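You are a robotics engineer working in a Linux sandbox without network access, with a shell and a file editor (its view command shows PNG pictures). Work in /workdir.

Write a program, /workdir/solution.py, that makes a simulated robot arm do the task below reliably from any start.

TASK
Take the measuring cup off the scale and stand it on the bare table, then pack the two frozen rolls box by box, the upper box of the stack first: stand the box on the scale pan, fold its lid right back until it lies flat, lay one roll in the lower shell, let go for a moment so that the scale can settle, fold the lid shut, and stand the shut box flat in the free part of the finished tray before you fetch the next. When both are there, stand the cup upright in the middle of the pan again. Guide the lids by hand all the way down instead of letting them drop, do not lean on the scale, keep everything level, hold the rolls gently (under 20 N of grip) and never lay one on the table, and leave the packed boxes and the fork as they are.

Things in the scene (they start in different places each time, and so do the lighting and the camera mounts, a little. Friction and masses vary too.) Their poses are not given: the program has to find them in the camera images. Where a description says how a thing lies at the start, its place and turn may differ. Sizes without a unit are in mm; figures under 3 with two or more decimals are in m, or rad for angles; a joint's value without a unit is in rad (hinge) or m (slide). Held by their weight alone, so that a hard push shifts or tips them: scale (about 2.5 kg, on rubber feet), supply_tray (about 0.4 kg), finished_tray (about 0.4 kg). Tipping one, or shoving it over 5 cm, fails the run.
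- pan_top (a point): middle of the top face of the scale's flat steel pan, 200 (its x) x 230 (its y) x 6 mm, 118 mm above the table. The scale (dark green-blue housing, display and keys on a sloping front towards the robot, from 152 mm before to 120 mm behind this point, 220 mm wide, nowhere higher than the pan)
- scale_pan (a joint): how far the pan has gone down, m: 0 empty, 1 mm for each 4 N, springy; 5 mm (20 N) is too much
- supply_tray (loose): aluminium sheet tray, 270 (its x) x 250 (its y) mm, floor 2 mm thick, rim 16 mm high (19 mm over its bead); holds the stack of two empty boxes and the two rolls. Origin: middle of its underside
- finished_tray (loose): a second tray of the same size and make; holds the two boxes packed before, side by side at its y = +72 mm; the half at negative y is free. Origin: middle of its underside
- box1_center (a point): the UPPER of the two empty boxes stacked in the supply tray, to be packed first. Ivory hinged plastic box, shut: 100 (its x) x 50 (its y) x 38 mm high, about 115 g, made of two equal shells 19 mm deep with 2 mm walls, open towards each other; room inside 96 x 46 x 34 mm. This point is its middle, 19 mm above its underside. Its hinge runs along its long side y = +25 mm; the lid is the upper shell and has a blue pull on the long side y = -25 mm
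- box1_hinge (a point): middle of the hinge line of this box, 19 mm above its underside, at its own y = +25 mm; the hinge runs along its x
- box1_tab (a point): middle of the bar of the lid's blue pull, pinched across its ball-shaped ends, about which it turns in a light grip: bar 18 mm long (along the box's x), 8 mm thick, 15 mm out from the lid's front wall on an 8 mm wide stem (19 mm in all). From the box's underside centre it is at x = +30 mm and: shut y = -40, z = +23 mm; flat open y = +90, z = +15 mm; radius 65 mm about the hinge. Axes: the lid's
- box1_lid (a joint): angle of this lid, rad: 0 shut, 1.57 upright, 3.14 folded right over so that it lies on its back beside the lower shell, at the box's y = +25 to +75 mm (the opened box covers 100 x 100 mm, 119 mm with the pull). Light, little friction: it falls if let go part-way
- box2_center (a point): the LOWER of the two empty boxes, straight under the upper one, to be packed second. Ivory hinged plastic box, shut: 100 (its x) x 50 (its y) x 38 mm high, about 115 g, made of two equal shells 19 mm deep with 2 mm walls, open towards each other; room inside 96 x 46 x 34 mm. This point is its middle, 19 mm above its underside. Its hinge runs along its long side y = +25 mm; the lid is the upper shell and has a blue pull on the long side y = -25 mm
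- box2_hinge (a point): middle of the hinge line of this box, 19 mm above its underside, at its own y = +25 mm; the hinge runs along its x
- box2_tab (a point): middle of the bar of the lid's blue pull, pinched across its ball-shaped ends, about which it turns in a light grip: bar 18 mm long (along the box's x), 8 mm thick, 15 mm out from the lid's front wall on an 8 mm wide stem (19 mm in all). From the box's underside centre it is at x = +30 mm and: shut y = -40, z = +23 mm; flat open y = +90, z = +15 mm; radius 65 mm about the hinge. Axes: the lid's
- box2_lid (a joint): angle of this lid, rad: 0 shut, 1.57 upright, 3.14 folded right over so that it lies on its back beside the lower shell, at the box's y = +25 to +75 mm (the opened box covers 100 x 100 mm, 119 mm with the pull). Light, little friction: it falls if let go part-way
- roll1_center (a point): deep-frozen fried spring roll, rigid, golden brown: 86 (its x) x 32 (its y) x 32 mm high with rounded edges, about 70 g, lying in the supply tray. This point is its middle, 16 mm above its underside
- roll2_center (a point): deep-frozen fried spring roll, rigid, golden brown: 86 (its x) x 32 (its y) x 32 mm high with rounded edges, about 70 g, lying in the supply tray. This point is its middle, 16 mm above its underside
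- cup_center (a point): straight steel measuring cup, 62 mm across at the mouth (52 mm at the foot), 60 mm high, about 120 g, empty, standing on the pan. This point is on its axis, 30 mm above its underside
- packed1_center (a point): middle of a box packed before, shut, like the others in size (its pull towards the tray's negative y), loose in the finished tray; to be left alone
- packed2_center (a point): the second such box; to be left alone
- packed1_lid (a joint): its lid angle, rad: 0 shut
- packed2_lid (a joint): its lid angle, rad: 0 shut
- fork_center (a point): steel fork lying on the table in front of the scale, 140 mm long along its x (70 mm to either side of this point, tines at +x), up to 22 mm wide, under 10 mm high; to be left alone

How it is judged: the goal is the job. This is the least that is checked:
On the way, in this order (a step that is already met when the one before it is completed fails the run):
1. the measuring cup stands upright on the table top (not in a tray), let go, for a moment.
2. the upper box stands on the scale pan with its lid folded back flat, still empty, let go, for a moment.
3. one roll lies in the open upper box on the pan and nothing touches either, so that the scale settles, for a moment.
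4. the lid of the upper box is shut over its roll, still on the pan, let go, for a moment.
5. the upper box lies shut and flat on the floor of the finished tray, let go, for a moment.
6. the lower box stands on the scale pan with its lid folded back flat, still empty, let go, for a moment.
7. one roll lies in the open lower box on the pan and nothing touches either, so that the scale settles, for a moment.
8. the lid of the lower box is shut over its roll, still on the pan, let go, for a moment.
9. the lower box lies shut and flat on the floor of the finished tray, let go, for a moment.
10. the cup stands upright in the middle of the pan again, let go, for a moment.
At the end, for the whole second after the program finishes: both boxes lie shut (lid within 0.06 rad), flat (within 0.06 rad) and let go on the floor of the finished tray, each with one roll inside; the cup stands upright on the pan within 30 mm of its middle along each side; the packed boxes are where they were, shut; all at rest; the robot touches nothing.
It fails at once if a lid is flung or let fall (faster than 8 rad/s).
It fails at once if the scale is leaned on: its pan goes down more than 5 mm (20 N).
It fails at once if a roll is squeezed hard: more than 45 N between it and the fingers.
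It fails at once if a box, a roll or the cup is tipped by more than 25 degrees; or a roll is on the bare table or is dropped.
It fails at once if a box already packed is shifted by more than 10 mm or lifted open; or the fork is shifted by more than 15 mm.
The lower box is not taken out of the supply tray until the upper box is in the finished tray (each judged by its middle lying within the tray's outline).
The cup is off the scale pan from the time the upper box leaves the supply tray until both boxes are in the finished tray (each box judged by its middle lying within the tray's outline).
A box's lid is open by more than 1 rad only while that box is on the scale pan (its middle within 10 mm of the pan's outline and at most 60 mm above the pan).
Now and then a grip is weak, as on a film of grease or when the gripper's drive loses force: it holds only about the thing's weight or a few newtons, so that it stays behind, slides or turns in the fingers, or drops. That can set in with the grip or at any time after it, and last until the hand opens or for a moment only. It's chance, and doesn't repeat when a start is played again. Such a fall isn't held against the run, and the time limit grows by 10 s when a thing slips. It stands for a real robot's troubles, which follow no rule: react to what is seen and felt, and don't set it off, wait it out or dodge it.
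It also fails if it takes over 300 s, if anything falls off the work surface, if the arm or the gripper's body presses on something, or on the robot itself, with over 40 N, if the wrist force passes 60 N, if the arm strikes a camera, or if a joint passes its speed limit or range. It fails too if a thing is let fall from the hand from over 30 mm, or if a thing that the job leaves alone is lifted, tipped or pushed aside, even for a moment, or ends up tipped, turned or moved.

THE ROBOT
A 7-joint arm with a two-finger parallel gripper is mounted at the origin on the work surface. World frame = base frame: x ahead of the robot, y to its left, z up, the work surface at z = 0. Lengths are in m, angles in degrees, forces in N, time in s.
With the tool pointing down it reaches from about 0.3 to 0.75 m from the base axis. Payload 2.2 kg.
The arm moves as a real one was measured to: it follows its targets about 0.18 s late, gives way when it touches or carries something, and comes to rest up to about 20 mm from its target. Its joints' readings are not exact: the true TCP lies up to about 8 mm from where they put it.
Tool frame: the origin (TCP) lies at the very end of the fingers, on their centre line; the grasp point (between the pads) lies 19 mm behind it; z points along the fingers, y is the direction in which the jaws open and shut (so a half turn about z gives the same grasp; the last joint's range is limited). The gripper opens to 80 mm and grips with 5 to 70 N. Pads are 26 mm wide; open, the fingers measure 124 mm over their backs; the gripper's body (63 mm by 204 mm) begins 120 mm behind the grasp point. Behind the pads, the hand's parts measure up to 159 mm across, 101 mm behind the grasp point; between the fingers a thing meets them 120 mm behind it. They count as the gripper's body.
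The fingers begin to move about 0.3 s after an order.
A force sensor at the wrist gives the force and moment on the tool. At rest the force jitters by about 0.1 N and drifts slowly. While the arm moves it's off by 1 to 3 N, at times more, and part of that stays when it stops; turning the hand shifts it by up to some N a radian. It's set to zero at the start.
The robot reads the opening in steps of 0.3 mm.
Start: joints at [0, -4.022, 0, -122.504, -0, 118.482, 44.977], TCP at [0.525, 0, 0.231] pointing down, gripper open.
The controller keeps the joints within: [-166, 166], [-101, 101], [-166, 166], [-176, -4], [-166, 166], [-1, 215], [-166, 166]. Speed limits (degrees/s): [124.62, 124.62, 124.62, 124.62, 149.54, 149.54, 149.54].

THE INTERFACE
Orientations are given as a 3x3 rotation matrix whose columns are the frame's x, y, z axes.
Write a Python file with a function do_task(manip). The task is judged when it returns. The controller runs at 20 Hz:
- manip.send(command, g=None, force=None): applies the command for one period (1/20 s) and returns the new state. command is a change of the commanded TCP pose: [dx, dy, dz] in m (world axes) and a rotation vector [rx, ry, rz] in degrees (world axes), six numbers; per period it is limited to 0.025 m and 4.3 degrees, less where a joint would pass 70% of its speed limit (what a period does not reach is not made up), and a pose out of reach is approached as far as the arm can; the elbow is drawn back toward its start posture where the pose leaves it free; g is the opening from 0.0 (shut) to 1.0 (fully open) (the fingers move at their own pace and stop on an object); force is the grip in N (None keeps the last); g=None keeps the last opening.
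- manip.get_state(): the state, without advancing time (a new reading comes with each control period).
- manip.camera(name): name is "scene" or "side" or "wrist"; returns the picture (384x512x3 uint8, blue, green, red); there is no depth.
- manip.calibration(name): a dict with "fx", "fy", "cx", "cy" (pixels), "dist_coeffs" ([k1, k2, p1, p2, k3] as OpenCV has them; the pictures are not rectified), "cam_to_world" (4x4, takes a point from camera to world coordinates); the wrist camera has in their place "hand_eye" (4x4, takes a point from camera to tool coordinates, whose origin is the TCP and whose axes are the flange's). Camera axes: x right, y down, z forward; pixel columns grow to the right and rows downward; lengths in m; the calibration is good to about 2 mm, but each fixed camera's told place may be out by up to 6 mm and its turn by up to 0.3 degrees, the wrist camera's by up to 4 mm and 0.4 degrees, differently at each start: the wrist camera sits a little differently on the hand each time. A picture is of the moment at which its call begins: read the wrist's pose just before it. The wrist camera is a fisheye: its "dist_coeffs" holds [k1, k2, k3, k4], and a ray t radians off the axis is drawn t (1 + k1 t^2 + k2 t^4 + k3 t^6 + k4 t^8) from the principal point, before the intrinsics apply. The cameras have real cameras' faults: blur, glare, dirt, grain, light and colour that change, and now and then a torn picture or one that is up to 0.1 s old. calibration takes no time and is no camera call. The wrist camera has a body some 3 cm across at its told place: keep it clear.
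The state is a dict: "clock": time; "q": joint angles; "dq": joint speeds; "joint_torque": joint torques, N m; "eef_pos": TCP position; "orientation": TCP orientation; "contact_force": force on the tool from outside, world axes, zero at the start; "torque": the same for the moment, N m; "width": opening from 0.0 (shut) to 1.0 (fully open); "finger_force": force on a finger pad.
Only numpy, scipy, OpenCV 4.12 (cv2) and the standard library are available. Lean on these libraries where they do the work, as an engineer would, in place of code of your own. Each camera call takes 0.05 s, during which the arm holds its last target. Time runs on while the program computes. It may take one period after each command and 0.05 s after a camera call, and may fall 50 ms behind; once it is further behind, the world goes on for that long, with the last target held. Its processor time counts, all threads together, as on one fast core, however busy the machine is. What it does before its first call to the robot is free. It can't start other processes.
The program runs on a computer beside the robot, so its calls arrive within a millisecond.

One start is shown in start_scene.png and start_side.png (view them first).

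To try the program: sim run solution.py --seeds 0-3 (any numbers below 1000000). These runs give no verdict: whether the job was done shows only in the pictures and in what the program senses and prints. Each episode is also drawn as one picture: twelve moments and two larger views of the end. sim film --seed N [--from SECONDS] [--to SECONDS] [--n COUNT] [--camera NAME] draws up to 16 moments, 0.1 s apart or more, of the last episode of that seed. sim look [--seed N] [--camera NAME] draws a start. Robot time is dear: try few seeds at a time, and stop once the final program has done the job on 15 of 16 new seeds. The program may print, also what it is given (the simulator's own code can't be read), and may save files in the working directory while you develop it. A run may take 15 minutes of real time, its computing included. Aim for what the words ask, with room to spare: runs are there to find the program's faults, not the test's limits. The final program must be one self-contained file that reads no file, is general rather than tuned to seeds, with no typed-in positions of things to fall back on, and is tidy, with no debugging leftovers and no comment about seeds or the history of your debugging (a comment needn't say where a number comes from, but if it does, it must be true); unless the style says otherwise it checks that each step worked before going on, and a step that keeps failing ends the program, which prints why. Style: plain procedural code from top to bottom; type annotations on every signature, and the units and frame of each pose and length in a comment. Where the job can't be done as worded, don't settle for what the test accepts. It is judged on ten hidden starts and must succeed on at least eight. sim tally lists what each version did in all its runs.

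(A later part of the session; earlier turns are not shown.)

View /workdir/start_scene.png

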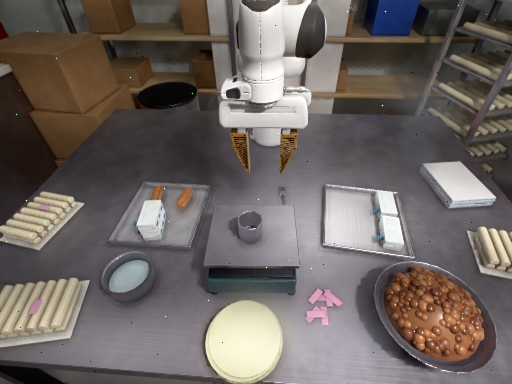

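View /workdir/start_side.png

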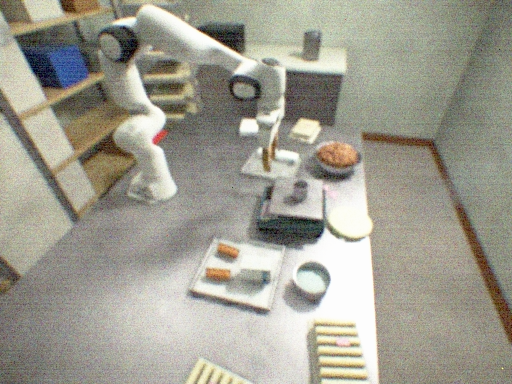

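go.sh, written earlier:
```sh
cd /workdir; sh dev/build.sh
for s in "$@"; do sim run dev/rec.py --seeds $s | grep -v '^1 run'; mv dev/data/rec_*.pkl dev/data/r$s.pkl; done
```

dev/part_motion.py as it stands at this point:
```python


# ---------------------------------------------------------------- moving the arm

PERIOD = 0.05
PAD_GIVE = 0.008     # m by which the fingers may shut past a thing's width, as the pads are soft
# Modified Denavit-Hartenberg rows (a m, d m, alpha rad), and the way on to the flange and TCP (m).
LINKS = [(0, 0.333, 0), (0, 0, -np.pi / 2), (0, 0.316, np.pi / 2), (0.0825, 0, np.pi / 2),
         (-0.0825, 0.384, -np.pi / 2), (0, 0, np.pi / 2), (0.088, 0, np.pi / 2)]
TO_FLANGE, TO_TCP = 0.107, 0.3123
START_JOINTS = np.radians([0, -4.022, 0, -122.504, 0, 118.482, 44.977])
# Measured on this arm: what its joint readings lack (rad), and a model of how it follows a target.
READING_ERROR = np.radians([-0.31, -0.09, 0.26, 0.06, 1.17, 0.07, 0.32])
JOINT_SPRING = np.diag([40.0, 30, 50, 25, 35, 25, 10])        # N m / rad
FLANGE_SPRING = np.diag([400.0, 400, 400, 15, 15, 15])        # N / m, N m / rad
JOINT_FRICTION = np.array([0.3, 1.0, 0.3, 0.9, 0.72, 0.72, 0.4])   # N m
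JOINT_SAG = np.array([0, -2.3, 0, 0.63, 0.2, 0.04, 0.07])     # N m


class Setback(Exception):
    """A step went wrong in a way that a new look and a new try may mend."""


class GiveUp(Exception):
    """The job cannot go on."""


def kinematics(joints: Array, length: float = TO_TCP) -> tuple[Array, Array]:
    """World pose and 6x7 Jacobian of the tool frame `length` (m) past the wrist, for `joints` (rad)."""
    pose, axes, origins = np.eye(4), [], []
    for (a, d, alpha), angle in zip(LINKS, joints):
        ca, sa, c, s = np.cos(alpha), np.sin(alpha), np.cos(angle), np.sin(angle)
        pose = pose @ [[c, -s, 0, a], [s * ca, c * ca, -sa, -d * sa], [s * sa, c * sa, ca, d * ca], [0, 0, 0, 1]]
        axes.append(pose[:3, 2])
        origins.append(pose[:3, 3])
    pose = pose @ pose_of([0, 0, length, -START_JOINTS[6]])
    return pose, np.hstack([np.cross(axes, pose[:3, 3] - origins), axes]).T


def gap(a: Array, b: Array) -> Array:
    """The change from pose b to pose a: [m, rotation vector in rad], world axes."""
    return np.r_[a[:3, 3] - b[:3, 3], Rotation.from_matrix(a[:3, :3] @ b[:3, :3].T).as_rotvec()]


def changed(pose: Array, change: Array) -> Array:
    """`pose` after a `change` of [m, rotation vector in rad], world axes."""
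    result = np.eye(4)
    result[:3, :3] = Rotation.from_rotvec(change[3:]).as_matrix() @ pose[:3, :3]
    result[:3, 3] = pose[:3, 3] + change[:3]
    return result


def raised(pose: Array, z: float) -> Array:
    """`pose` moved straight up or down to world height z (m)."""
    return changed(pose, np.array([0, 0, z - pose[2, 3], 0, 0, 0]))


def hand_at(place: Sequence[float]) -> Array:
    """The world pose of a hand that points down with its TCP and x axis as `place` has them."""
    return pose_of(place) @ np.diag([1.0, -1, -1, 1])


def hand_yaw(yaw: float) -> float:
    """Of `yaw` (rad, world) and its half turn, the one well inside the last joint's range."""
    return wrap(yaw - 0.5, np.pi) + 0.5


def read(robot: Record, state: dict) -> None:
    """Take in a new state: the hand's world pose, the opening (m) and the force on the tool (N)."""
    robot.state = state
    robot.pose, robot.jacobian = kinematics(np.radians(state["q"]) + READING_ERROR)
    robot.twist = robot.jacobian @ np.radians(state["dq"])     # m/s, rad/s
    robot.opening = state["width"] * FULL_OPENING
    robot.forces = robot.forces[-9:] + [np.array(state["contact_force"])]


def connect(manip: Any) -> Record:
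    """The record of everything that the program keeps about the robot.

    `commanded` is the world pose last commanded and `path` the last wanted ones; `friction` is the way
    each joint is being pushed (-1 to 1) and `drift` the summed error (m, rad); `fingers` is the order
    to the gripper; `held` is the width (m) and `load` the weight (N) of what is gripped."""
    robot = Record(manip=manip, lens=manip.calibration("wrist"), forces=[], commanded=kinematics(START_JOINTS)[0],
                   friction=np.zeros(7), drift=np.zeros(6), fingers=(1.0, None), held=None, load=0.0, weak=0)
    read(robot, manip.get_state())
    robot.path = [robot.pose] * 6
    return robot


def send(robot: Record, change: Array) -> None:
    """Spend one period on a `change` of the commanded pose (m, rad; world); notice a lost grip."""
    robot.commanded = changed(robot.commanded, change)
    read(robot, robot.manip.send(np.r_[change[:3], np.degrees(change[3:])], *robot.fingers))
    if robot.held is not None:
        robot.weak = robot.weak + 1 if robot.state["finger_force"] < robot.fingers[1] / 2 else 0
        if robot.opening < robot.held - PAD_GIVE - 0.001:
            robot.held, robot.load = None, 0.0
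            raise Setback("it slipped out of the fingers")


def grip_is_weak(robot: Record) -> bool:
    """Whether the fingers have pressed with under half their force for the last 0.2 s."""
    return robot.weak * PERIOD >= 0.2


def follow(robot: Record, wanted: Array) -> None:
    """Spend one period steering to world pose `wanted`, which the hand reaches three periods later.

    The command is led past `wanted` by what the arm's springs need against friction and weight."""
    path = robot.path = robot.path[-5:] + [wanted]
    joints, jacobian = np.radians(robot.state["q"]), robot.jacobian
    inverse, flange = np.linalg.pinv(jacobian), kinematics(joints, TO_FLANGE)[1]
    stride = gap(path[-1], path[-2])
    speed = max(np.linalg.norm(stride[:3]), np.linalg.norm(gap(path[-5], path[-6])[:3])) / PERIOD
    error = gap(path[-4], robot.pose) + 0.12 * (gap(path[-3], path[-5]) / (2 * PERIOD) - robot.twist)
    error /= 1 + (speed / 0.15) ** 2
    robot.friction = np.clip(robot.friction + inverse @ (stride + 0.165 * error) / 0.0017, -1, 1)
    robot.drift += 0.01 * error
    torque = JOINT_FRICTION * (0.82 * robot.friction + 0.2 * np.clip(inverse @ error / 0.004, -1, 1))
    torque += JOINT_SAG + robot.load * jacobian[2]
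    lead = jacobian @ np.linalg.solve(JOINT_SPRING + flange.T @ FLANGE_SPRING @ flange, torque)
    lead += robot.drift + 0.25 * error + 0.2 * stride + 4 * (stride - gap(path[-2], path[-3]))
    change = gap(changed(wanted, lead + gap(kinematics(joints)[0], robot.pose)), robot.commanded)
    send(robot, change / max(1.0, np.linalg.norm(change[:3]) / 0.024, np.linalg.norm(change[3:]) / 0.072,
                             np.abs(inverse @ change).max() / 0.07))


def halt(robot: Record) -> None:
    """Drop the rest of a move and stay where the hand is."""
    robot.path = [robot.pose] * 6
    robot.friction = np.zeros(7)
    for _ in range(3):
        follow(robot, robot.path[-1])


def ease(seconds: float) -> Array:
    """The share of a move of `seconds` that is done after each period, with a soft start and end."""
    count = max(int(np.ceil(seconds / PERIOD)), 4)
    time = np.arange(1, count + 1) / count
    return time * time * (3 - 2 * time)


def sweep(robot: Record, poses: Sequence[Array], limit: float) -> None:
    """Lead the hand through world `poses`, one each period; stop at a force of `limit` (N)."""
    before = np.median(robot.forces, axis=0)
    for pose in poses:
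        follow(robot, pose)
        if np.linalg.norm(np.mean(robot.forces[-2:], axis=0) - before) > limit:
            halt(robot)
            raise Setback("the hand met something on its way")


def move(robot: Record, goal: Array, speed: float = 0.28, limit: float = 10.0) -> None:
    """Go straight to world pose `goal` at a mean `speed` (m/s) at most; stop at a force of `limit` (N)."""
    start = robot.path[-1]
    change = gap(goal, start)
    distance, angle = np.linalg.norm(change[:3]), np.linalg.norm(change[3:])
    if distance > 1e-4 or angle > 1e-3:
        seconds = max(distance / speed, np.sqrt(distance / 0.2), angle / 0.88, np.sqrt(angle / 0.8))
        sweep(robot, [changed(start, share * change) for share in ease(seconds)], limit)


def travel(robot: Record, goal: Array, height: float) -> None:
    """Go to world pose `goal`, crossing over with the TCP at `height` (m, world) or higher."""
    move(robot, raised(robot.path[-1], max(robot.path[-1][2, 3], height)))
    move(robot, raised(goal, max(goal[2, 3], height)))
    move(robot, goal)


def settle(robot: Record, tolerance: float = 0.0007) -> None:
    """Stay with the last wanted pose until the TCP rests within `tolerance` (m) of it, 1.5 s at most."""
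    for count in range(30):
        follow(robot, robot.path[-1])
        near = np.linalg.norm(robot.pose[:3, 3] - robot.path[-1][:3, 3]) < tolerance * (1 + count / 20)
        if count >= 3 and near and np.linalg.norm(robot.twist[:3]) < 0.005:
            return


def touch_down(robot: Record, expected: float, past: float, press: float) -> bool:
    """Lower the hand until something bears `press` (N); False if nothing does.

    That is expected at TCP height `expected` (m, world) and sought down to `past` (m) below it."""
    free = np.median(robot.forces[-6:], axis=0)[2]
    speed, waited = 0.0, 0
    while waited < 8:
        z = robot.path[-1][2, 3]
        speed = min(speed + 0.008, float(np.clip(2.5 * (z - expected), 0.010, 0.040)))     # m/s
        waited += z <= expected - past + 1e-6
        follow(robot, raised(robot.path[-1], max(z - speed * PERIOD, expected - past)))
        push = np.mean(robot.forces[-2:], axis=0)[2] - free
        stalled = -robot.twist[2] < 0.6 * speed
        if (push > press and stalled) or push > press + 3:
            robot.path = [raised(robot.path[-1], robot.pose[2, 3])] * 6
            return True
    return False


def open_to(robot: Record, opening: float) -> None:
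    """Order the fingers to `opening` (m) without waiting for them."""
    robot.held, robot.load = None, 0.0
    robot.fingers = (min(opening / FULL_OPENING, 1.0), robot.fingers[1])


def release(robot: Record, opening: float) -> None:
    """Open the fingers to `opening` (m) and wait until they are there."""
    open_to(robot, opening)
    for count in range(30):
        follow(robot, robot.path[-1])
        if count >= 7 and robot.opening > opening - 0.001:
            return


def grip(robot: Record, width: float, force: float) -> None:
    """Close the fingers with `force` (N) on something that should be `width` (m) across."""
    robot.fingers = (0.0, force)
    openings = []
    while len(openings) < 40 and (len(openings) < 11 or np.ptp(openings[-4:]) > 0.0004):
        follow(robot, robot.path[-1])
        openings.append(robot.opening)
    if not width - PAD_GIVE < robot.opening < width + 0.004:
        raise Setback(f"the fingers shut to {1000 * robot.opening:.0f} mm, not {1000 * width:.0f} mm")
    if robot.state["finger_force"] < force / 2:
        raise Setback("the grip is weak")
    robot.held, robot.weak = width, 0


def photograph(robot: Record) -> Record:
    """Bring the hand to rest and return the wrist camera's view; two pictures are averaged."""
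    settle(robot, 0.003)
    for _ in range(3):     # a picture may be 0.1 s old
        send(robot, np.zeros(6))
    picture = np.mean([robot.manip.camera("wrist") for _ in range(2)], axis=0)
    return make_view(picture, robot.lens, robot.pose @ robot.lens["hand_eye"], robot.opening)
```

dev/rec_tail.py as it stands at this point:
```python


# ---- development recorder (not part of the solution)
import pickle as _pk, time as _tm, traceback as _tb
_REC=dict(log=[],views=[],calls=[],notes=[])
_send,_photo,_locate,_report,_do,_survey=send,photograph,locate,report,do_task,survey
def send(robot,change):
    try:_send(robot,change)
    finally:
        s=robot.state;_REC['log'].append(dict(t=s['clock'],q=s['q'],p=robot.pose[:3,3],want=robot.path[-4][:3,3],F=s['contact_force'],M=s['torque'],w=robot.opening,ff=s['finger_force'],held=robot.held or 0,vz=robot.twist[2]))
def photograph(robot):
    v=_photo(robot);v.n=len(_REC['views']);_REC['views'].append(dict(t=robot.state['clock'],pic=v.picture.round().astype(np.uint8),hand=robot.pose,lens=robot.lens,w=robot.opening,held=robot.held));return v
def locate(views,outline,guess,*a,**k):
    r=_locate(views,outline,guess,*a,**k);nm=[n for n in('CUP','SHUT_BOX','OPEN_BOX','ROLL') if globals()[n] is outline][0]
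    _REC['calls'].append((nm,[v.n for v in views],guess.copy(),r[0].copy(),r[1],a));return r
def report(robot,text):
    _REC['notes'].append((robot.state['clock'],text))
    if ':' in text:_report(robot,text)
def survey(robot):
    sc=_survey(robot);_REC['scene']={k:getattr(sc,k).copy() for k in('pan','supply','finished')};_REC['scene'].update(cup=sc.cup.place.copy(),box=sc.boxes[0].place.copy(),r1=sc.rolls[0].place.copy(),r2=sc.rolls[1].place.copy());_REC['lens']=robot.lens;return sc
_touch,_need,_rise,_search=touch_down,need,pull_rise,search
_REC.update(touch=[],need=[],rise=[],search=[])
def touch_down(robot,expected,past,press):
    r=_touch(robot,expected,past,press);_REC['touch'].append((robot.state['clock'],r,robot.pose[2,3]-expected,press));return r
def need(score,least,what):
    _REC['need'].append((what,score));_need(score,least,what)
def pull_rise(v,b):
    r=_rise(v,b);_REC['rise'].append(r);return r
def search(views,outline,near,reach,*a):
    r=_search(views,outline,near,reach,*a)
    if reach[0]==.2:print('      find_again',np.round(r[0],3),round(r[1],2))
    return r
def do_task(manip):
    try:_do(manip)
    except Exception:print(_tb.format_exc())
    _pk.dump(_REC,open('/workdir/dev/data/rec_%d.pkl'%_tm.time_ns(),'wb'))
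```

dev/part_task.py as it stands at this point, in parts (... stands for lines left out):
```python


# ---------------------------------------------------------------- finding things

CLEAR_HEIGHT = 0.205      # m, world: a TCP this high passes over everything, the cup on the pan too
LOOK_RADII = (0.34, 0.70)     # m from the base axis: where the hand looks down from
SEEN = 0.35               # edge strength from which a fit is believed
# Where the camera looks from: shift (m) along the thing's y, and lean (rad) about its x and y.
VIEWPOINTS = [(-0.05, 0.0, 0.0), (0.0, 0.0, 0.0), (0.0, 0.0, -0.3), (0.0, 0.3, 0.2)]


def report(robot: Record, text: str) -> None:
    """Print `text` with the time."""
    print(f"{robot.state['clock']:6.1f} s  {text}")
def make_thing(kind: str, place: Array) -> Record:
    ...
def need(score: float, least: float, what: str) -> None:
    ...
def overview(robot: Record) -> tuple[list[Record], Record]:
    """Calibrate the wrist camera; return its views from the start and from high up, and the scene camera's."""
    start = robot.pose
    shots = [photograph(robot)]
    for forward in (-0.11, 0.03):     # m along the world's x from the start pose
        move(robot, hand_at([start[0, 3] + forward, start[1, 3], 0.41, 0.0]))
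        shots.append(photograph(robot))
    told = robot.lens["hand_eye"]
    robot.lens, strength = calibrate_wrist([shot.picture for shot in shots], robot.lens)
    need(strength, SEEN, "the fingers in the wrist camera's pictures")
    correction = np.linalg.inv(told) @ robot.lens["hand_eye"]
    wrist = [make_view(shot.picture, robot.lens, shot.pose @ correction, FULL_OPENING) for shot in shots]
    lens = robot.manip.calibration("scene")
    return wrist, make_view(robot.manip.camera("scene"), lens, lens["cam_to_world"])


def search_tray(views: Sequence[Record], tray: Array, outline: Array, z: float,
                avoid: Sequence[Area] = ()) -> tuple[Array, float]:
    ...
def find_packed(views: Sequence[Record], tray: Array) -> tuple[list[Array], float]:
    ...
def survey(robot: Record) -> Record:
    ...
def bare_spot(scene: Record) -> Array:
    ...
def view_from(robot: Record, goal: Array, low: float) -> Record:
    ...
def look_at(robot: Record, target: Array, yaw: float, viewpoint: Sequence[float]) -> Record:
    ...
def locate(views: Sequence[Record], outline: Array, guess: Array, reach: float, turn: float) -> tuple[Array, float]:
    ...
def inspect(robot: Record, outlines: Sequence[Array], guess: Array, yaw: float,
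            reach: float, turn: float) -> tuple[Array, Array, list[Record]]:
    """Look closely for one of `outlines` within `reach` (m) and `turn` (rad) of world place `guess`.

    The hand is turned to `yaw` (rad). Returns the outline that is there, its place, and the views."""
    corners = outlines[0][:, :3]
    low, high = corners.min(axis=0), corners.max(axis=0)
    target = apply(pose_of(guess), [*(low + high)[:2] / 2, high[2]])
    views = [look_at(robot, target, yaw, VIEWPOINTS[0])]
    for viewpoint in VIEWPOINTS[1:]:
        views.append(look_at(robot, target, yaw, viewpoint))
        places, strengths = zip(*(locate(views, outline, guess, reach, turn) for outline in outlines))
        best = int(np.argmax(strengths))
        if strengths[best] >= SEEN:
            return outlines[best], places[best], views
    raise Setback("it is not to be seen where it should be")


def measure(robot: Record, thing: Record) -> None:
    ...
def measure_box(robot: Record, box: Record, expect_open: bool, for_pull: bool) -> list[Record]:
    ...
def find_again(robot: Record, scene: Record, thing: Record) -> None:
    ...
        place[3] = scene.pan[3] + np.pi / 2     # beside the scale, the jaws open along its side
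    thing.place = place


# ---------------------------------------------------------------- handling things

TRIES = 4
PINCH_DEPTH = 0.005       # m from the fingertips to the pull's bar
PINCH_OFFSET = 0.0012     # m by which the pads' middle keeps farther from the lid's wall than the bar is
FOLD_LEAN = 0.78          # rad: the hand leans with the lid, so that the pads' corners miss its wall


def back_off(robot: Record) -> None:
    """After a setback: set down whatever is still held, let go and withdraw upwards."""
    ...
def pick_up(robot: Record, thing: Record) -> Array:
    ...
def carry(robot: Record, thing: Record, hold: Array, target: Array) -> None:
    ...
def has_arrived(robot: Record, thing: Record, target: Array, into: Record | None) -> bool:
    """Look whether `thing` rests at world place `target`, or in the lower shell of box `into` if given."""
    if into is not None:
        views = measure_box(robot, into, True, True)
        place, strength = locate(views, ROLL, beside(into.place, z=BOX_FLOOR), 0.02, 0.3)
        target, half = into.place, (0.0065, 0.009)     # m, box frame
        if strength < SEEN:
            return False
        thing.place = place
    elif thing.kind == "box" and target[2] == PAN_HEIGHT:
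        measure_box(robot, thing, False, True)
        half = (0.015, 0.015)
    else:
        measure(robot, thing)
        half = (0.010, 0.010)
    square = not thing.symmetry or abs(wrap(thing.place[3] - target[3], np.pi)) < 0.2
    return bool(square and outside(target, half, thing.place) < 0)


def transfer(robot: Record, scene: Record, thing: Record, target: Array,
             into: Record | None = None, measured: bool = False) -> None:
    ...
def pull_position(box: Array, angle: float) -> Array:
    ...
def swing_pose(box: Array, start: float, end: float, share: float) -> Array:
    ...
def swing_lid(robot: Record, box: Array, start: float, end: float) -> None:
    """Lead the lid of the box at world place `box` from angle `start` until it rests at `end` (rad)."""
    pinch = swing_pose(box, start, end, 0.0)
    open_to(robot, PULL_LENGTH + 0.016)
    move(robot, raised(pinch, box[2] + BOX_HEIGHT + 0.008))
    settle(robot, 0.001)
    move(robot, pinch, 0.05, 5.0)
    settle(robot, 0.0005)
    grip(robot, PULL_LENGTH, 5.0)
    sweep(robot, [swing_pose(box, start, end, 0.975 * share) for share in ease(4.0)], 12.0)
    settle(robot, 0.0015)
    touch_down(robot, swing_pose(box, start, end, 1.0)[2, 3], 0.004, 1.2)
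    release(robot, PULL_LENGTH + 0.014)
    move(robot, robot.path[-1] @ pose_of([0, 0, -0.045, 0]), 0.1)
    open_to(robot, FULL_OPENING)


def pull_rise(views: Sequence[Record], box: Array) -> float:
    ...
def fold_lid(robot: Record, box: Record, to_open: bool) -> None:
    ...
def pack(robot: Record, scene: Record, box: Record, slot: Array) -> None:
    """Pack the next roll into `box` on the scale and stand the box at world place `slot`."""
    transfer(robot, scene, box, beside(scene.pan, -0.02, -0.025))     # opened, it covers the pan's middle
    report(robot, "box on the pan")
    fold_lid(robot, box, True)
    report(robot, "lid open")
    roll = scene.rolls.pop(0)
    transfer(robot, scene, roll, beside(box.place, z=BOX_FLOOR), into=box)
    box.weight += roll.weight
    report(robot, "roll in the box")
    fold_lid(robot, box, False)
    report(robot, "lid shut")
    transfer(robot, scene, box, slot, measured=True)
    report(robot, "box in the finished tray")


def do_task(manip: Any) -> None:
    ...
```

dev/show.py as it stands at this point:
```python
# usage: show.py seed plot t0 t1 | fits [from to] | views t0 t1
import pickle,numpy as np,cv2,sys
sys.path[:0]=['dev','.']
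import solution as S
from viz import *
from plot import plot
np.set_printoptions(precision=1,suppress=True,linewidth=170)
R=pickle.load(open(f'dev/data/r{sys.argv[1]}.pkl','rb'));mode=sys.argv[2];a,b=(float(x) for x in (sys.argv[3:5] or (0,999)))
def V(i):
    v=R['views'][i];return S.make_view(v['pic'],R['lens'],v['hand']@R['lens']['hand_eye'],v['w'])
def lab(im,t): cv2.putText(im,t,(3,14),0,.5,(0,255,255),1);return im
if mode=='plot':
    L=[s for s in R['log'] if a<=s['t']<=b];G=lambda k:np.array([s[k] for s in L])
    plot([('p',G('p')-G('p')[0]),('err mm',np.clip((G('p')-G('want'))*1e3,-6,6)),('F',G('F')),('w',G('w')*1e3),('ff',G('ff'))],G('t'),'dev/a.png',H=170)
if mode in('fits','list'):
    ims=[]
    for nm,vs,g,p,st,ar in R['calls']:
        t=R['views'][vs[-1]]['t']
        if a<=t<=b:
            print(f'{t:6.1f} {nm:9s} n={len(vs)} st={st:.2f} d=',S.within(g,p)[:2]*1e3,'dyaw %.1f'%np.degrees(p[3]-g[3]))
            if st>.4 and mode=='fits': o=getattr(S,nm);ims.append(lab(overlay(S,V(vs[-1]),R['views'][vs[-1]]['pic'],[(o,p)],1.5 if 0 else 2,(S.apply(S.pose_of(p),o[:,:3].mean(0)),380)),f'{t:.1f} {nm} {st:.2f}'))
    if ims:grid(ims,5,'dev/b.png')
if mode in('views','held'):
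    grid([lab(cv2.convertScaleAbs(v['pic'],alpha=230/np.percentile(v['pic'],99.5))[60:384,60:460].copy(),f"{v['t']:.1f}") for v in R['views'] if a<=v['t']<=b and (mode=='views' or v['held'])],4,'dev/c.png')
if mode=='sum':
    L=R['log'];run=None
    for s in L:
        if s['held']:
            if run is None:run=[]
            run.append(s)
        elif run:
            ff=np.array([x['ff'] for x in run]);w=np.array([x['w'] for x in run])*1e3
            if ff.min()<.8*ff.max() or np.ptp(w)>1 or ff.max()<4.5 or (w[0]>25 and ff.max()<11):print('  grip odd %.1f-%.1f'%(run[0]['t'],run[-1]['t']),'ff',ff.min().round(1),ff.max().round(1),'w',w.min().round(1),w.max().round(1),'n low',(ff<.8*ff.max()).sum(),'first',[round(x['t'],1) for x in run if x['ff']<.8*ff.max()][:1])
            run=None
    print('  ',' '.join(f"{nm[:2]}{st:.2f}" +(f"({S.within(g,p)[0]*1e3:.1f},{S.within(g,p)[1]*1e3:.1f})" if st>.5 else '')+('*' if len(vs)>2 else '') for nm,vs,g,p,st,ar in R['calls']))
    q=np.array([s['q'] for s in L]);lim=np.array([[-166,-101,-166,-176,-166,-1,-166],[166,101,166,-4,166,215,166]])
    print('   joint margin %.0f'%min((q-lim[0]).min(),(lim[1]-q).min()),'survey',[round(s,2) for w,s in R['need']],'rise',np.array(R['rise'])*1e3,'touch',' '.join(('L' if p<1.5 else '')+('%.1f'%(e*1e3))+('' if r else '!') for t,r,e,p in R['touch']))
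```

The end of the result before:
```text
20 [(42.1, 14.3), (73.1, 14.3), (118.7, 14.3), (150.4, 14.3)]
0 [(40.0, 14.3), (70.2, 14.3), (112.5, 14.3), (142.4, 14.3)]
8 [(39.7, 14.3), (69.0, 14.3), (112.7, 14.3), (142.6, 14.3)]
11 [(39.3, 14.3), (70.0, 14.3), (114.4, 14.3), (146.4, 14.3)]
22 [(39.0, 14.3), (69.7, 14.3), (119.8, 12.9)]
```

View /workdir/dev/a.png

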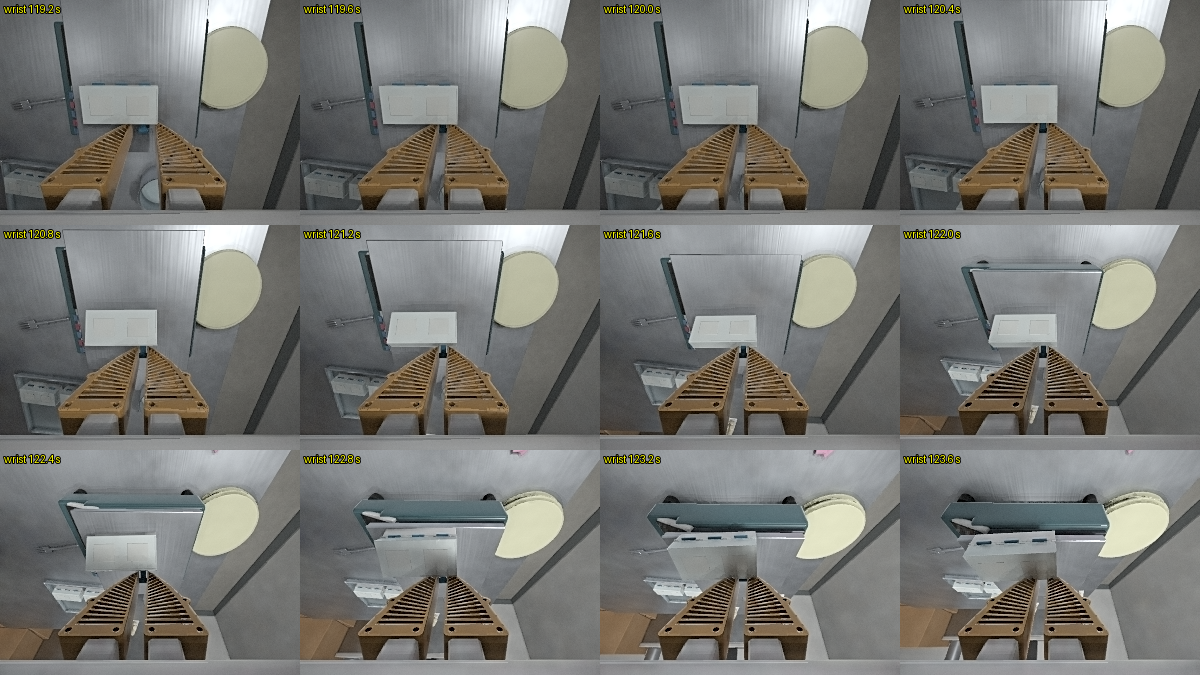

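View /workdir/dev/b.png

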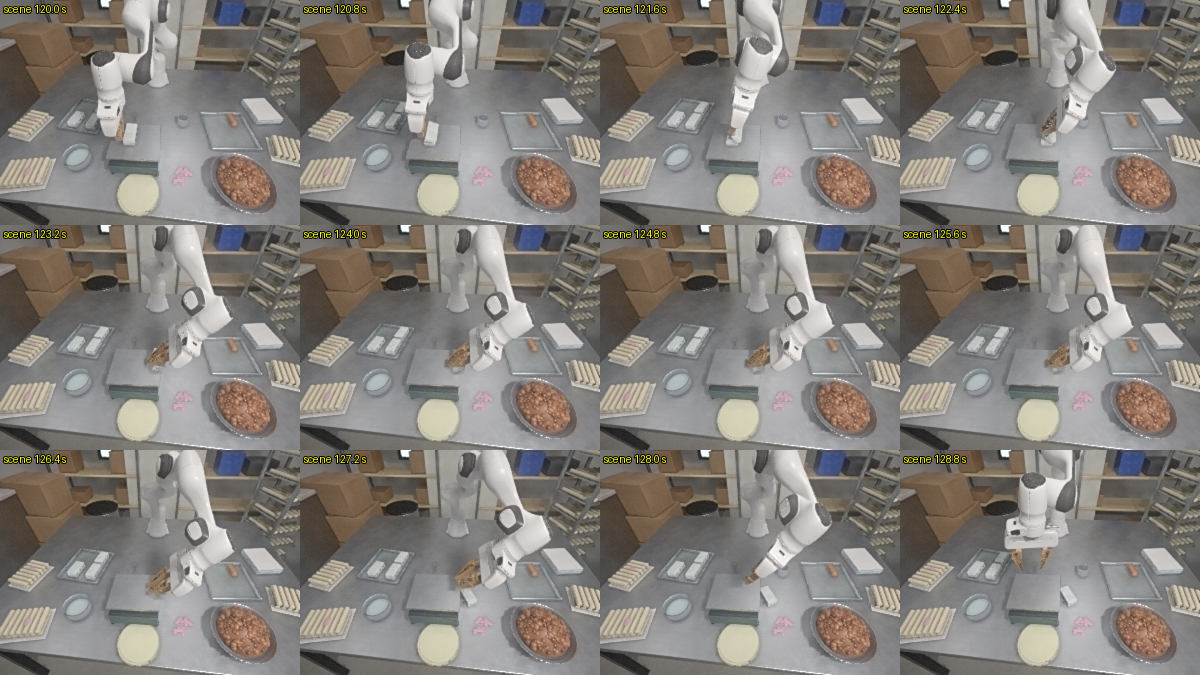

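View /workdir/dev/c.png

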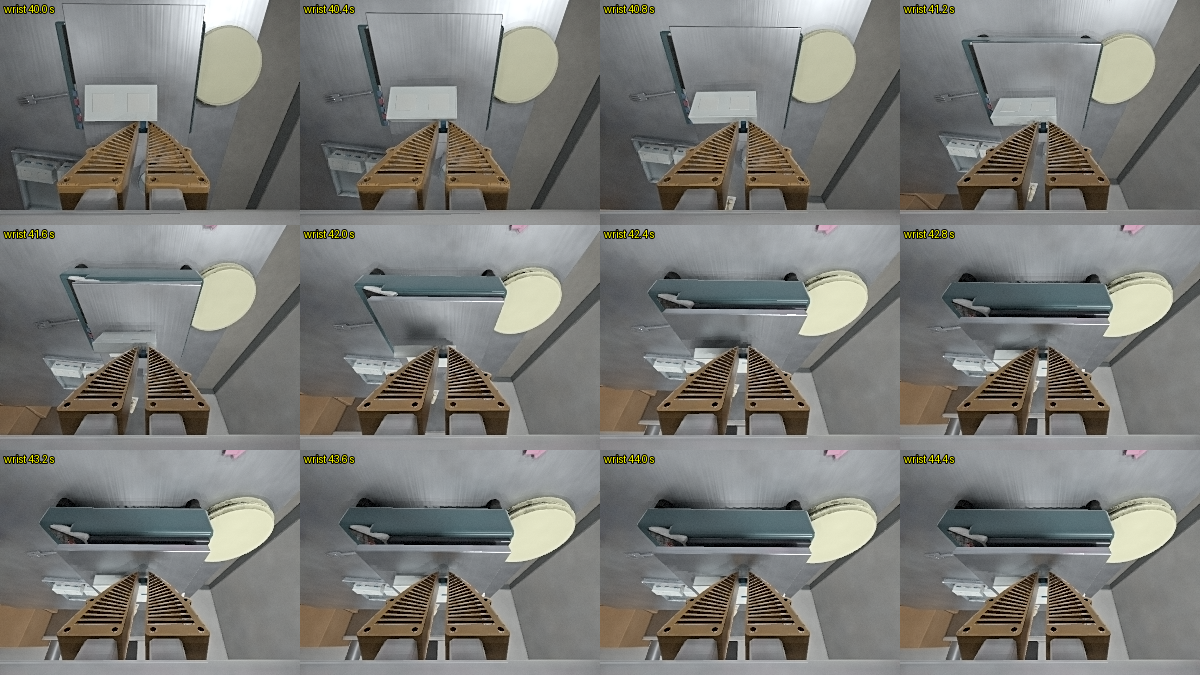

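```bash
cd /workdir; python3 - <<'E'
import pickle,numpy as np
np.set_printoptions(precision=2,suppress=True,linewidth=200)
for sd in (20,0,8,11,22):
    R=pickle.load(open(f'dev/data/r{sd}.pkl','rb'));L=R['log'];print(sd)
    for i in range(1,len(L)):
        if L[i]['held'] and not L[i-1]['held']:
            j=i
            while L[j]['held']:j+=1
            w=np.array([s['w'] for s in L[i:j]])*1e3;ff=np.array([s['ff'] for s in L[i:j]])
            if sd in(20,22) or w[0]<20:print('  ',round(L[i]['t'],1),'w',np.unique(w.round(1)),'ff %.2f %.2f'%(ff.min(),ff.max()),'z %.1f'%(L[i]['p'][2]*1e3),(L[i]['p']-L[i]['want'])*1e3,*([np.array([s['w']*1e3 for s in L[i-8:i-2]]),np.array([s['ff'] for s in L[i-8:i-2]])] if w[0]<20 else []))
E
python3 dev/show.py 22 plot 100 124; cp $(sim film --seed 22 --from 119.6 --to 119.6 --n 1 --camera wrist | awk '{print $2}') dev/b.png;  cp $(sim film --seed 22 --from 38.9 --to 38.9 --n 1 --camera wrist | awk '{print $2}') dev/c.png; python3 -c "
import cv2;print(cv2.imread('dev/b.png').shape)"
```

View /workdir/dev/a.png

```text
20
   10.5 w [58.6] ff 20.00 20.00 z 143.7 [ 0.08 -0.44 -0.35]
   29.1 w [48.8] ff 20.00 20.00 z 45.7 [ 0.81 -1.29 -1.35]
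   42.1 w [14.3] ff 5.00 5.00 z 135.5 [-0.32 -0.06 -0.55] [31.95 27.74 23.26 18.5  14.29 14.29] [0.   0.   0.   0.05 5.09 5.  ]
   60.4 w [30.5] ff 12.00 12.00 z 12.2 [0.69 0.12 0.19]
   73.1 w [14.3] ff 5.00 5.04 z 127.5 [-0.21 -0.12 -0.49] [31.95 27.74 23.26 18.5  14.29 14.29] [0.   0.   0.   0.03 5.09 5.  ]
   87.6 w [48.5] ff 20.00 20.00 z 124.7 [-0.65  0.09 -0.32]
   106.0 w [48.8] ff 20.00 20.00 z 7.9 [-0.2  -1.1  -1.07]
   118.7 w [14.3] ff 5.00 5.00 z 135.6 [-0.4  -0.17 -0.41] [31.95 27.74 23.26 18.5  14.29 14.29] [0.   0.   0.   0.04 5.09 5.  ]
   137.2 w [30.8] ff 12.00 12.00 z 11.9 [ 0.46 -0.35 -0.06]
   150.4 w [14.3] ff 5.00 5.07 z 127.6 [-0.27  0.   -0.45] [31.95 27.74 23.26 18.5  14.29 14.29] [0.   0.   0.   0.04 5.09 5.  ]
   164.1 w [48.5] ff 20.00 20.00 z 124.7 [-0.72 -0.03 -0.33]
   180.8 w [58.3] ff 20.00 20.00 z 26.4 [ 0.11 -0.46  0.41]
0
   40.0 w [14.3] ff 5.00 5.00 z 135.4 [-0.35 -0.3  -0.57] [31.95 27.74 23.26 18.5  14.29 14.29] [0.   0.   0.   0.01 5.09 5.  ]
   70.2 w [14.3] ff 5.00 5.00 z 127.4 [ 0.   -0.76 -0.57] [31.95 27.74 23.26 18.5  14.29 14.29] [0.   0.   0.   0.   5.09 5.  ]
   112.5 w [14.3] ff 5.00 5.00 z 135.6 [-0.41 -0.34 -0.45] [31.95 27.74 23.26 18.5  14.29 14.29] [0.   0.   0.   0.02 5.09 5.  ]
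   142.4 w [14.3] ff 5.00 5.00 z 127.6 [-0.03 -0.76 -0.41] [31.95 27.74 23.26 18.5  14.29 14.29] [0.   0.   0.   0.   5.09 5.  ]
8
   39.7 w [14.3] ff 5.00 5.00 z 135.6 [ 0.02 -0.76 -0.41] [31.95 27.74 23.26 18.5  14.29 14.29] [0.   0.   0.   0.   5.09 5.  ]
   69.0 w [14.3] ff 5.00 5.00 z 127.5 [-0.12 -0.77 -0.46] [31.95 27.74 23.26 18.5  14.29 14.29] [0.   0.   0.   0.   5.09 5.  ]
   112.7 w [14.3] ff 5.00 5.00 z 135.6 [-0.31 -0.53 -0.35] [31.95 27.74 23.26 18.5  14.29 14.29] [0.   0.   0.   0.   5.09 5.  ]
   142.6 w [14.3] ff 5.00 5.00 z 127.6 [-0.05 -0.83 -0.37] [31.95 27.74 23.26 18.5  14.29 14.29] [0.   0.   0.   0.   5.09 5.  ]
11
   39.3 w [14.3] ff 5.00 5.00 z 135.5 [-0.39 -0.23 -0.48] [31.95 27.74 23.26 18.5  14.29 14.29] [0.   0.   0.   0.   5.09 5.  ]
   70.0 w [14.3] ff 5.00 5.00 z 127.6 [-0.26  0.1  -0.42] [31.95 27.74 23.26 18.5  14.29 14.29] [0.   0.   0.   0.01 5.09 5.  ]
   114.4 w [14.3] ff 5.00 5.00 z 135.7 [-0.48 -0.2  -0.33] [31.95 27.74 23.26 18.5  14.29 14.29] [0.   0.   0.   0.   5.09 5.  ]
   146.4 w [14.3] ff 5.00 5.00 z 127.7 [-0.22  0.16 -0.31] [31.95 27.74 23.26 18.5  14.29 14.29] [0.   0.   0.   0.   5.09 5.  ]
22
   10.4 w [59.4] ff 20.00 20.00 z 143.7 [ 0.47  0.07 -0.25]
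   26.1 w [48.5 48.8] ff 20.00 20.00 z 46.6 [ 0.58  0.1  -0.36]
   39.0 w [14.3] ff 5.00 5.00 z 135.7 [-0.28 -0.12 -0.35] [31.95 27.74 23.26 18.5  14.29 14.29] [0.   0.   0.   0.   5.09 5.  ]
   56.8 w [30.8] ff 10.00 10.00 z 12.4 [-0.28  0.36  0.4 ]
   69.7 w [14.3] ff 5.00 5.09 z 127.7 [-0.36 -0.12 -0.28] [31.95 27.74 23.26 18.5  14.29 14.29] [0.   0.   0.   0.   5.09 5.  ]
   86.4 w [48.5] ff 19.99 20.00 z 126.0 [-3.02  0.14  1.01]
   106.0 w [48.5] ff 20.00 20.00 z 9.1 [-0.97 -0.05  0.15]
   119.8 w [12.6 12.9] ff 5.00 13.88 z 135.8 [-0.52 -0.03 -0.24] [27.74 23.26 18.5  13.45 12.89 12.89] [0.   0.   0.   4.21 5.   5.  ]
   151.5 w [30.8] ff 10.00 10.00 z 11.3 [-1.42  0.44 -0.74]
(450, 1200, 3)
```

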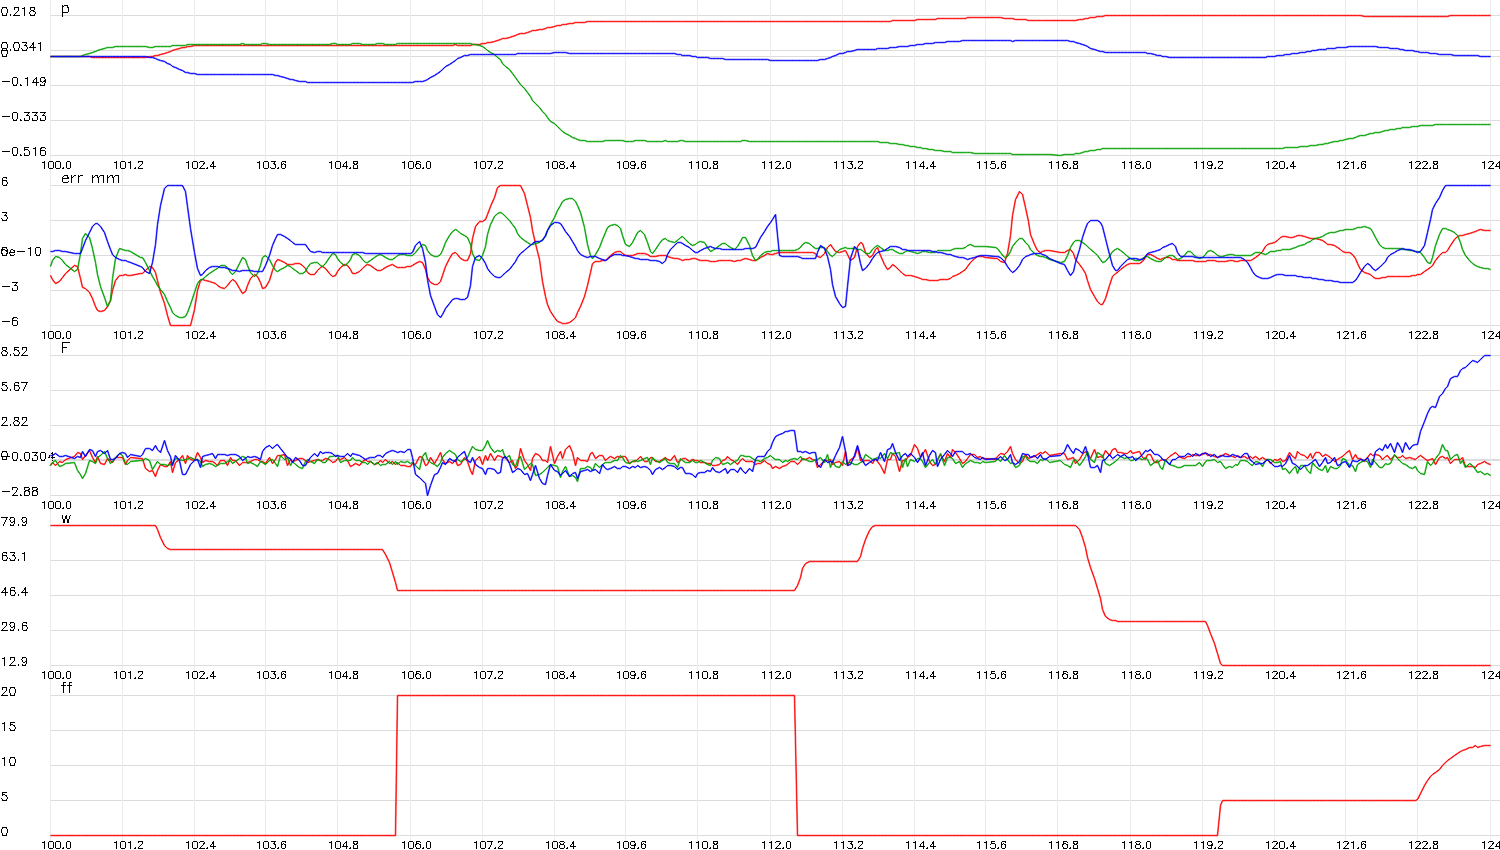

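```bash
cd /workdir; (cat solution.py; cat <<'E'

def do_task(manip):
    robot=connect(manip);scene=survey(robot);box=scene.boxes[0];measure_box(robot,box,False,True);b=box.place
    base=swing_pose(b,0,np.pi,0);across=pose_of(b)[:3,1]
    open_to(robot,.026);move(robot,raised(base,b[2]+.046));move(robot,base,.05)
    for d,de in [(5,1.2),(4,1.2),(3,1.2),(2,1.2),(6.5,1.2),(5,-.5),(5,3.2),(3.5,3.2)]:
        move(robot,changed(base,np.r_[-across*(de-1.2)/1e3-[0,0,(d-5)/1e3],0,0,0]));settle(robot,.0004)
        try:grip(robot,PULL_LENGTH,5.)
        except Setback as e:print(e)
        print(d,de,np.round((robot.pose-robot.path[-1])[:3,3]*1e3,2),round(robot.opening*1e3,2),round(robot.state['finger_force'],2));release(robot,.026)
    move(robot,base);settle(robot)
    for w in (19,18,17.5,17,16.5,16,15.5,15,14):
        open_to(robot,w/1e3)
        for i in range(11):follow(robot,base)
        print(w,round(robot.opening*1e3,2),round(robot.state['finger_force'],2))
    release(robot,.03)
E
) > dev/p4.py; sim run dev/p4.py --seeds 22
```

```text
seed 22: ran (39.72 s, 0.62 s of it while the program computed)
  peaks (forces smoothed over 0.04 s; joint_speed as a share of its limit): {'wrist_N': 1.45, 'joint_speed': 0.32}
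  printed:
    5 1.2 [-0.03  0.24 -0.85] 14.29 5.0
    4 1.2 [ 0.34  0.36 -1.06] 14.29 5.0
    3 1.2 [ 0.79  0.56 -0.77] 14.29 5.0
    2 1.2 [ 0.76  0.5  -0.57] 14.29 5.0
    6.5 1.2 [-0.17 -0.2   0.77] 14.29 5.0
    5 -0.5 [-0.01  0.26  0.61] 14.29 5.0
    5 3.2 [-0.05  0.9  -0.44] 14.29 5.0
    3.5 3.2 [ 0.28  1.05 -0.39] 14.29 5.0
    19 19.06 0.0
    18 17.94 0.02
    17.5 17.38 0.08
    17 17.1 0.13
    16.5 16.53 0.28
    16 15.97 0.5
    15.5 15.41 0.97
    15 15.13 2.04
    14 14.29 5.0
seed 22 drawn, picture: /workdir/pics/film_19_22.png
1 run
```

```bash
cd /workdir; cat > dev/sub.py <<'E'
def sub(fn,pairs):
    s=open(fn).read()
    for a,b in pairs:
        assert s.count(a)==1,(fn,s.count(a),a)
        s=s.replace(a,b)
    open(fn,'w').write(s)
E
PYTHONPATH=dev python3 - <<'E'
from sub import sub
sub('dev/part_motion.py',[
("    robot.drift += 0.01 * error\n",'''    stuck = speed == 0 and np.linalg.norm(error[:3]) > 0.003 and np.linalg.norm(robot.forces[-1]) < 4.0
    robot.drift += (0.1 if stuck else 0.01) * error     # stuck in the air: part of a command was cut off
'''),
("        seconds = max(distance / speed, np.sqrt(distance / 0.2), angle / 0.88, np.sqrt(angle / 0.8))\n",
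'''        joint_way = np.abs(np.linalg.pinv(robot.jacobian) @ change).max()     # rad, roughly
        seconds = max(distance / speed, np.sqrt(distance / 0.2), angle / 0.88, np.sqrt(angle / 0.8),
                      min(joint_way / 0.7, 2.0))
'''),
("def photograph(",'''def pinch(robot: Record, opening: float, force: float) -> None:
    """Pinch with about `force` (N), less than the gripper's least, by stopping the fingers near `opening` (m)."""
    for periods in (14, 9, 9, 9, 9, 9):
        robot.fingers = (opening / FULL_OPENING, 5.0)
        for _ in range(periods):
            follow(robot, robot.path[-1])
        shortfall = np.log(force / max(robot.state["finger_force"], 0.01))
        if abs(shortfall) < 0.3:
            return
        opening -= float(np.clip(0.0006 * shortfall, -0.0005, 0.0009))
    raise Setback("the fingers find nothing to pinch")


def photograph('''),
])
sub('dev/part_task.py',[
("SEEN = 0.35               # edge strength from which a fit is believed\n","SEEN = 0.5                # edge strength from which a fit is believed\nSEEN_CUP = 0.33           # the same for the cup, which is grey on grey\n"),
("        if strengths[best] >= SEEN:","        if strengths[best] >= (SEEN_CUP if outlines[best] is CUP else SEEN):"),
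("    need(strength, SEEN, ","    need(strength, 0.35, "),
("        if strength < SEEN:\n","        if strength < 0.7 * SEEN:     # the shell shades it\n"),
("PINCH_DEPTH = 0.005 ","PINCH_FORCE = 1.5         # N: in a firmer pinch the pull may not turn, and the lid drags the box along\nPINCH_OPENING = 0.0153    # m: about where the soft pads press the pull with that force\nPINCH_DEPTH = 0.005 "),
('''    pinch = swing_pose(box, start, end, 0.0)
''','''    at_pull = swing_pose(box, start, end, 0.0)
'''),
("raised(pinch, box","raised(at_pull, box"),("move(robot, pinch, 0.05","move(robot, at_pull, 0.05"),
("    grip(robot, PULL_LENGTH, 5.0)\n","    pinch(robot, PINCH_OPENING, PINCH_FORCE)\n"),
("ease(4.0)], 12.0)","ease(4.0)], 8.0)"),
('''    move(robot, robot.path[-1] @ pose_of([0, 0, -0.045, 0]), 0.1)
''','''    move(robot, robot.path[-1] @ pose_of([0, 0, -0.022, 0]), 0.05)
    move(robot, changed(at_pull, np.r_[robot.path[-1][:2, 3] - at_pull[:2, 3], 0.055, 0, 0, 0]))
'''),
('''    transfer(robot, scene, box, beside(scene.pan, -0.02, -0.025))     # opened, it covers the pan's middle
''','''    transfer(robot, scene, box, packing_place(scene.pan))
'''),
("def pack(",'''def packing_place(pan: Array) -> Array:
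    """World place for a box on the pan at world place `pan`, leaving room for the open lid.

    The hinge points at the robot, so that the hand leaning to either side stays within reach."""
    hinge = beside(pan, -0.028)
    hinge[3] += np.clip(wrap(np.arctan2(hinge[1], hinge[0]) - pan[3]), -0.3, 0.3)
    return beside(hinge, y=-HINGE[1])


def pack('''),
])
sub('dev/rec_tail.py',[("def do_task(manip):","""_pinch=pinch;_REC['pinch']=[]
def pinch(robot,o,f):
    t=robot.state['clock'];_pinch(robot,o,f);_REC['pinch'].append((t,robot.state['clock'],robot.opening*1e3,robot.state['finger_force']))
def do_task(manip):""")])
sub('dev/show.py',[("(w[0]>25 and ff.max()<11)","(w[0]>25 and ff.max()<9)")])
E
cat >> dev/show.py <<'E'
    for t0,t1,w,f in R['pinch']:
        X=[s for s in L if t1<=s['t']<=t1+4.3];ff=np.array([s['ff'] for s in X]);F=np.array([s['F'] for s in X])-np.median([s['F'] for s in L if t0<=s['t']<=t1],axis=0)
        print(f'   pinch t={t1:.0f} w={w:.1f} f={f:.1f} ff {ff.min():.1f}-{ff.max():.1f} Fz {F[:,2].min():.1f}..{F[:,2].max():.1f} err {max(np.linalg.norm(s["p"]-s["want"]) for s in X)*1e3:.1f}',end=';')
    print('\n   max err %.0f mm'%(max(np.linalg.norm(s['p']-s['want']) for s in L)*1e3))
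E
sh dev/go.sh 22;  python3 dev/show.py 22 plot 35 85
```

View /workdir/dev/a.png

```text
seed 22: ran (185.05 s, 1.55 s of it while the program computed)
  peaks (forces smoothed over 0.04 s; joint_speed as a share of its limit): {'wrist_N': 3.28, 'joint_speed': 0.5}
  printed:
     147.3 s  moving the roll: it has come to rest away from its place
     158.5 s  moving the roll: it is not to be seen where it should be
     169.1 s  moving the roll: it is not to be seen where it should be
     179.8 s  moving the roll: it is not to be seen where it should be
     183.8 s  stopped: the roll could not be moved in 4 tries
seed 22 drawn, picture: /workdir/pics/film_20_22.png
   CU0.69(0.7,0.3) CU0.60(-0.3,-0.7) SH1.08(0.2,-0.5) SH1.58(-0.4,1.2) OP0.31 OP1.27(0.8,1.4) SH0.56(-1.5,0.9) RO0.78(0.5,-2.9) OP1.28(-0.9,1.3) SH0.55(-2.7,5.5) RO0.85(-0.4,-1.1) SH1.36(1.0,-1.4) OP0.25 SH1.12(0.3,-0.5) SH1.13(1.5,0.4) SH1.59(-0.8,1.3) OP0.32 OP1.24(0.4,0.9) SH0.57(-1.8,0.5) RO0.75(1.8,5.1) OP0.18 SH0.55(-17.8,-8.6) RO0.30 OP0.15 SH0.16 OP0.10* SH0.13* OP0.07* SH0.03* OP0.15 SH0.20 OP0.08* SH0.16* OP0.02* SH0.13* OP0.14 SH0.19 OP0.08* SH0.15* OP0.03* SH0.05*
   joint margin 26 survey [1.18, 0.74, 0.54, 0.68, 0.73, 0.83, 1.4] rise [2.2] touch -0.8 -0.1 L-1.2 0.1 L-0.9 0.3 -0.2 L-0.6 -5.4
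   pinch t=40 w=15.4 f=1.2 ff 1.2-1.3 Fz -0.7..1.2 err 3.0;   pinch t=71 w=15.4 f=1.2 ff 1.2-1.3 Fz -0.8..0.5 err 2.6;   pinch t=118 w=15.4 f=1.2 ff 1.2-1.3 Fz -0.9..0.6 err 3.2;
   max err 14 mm
```

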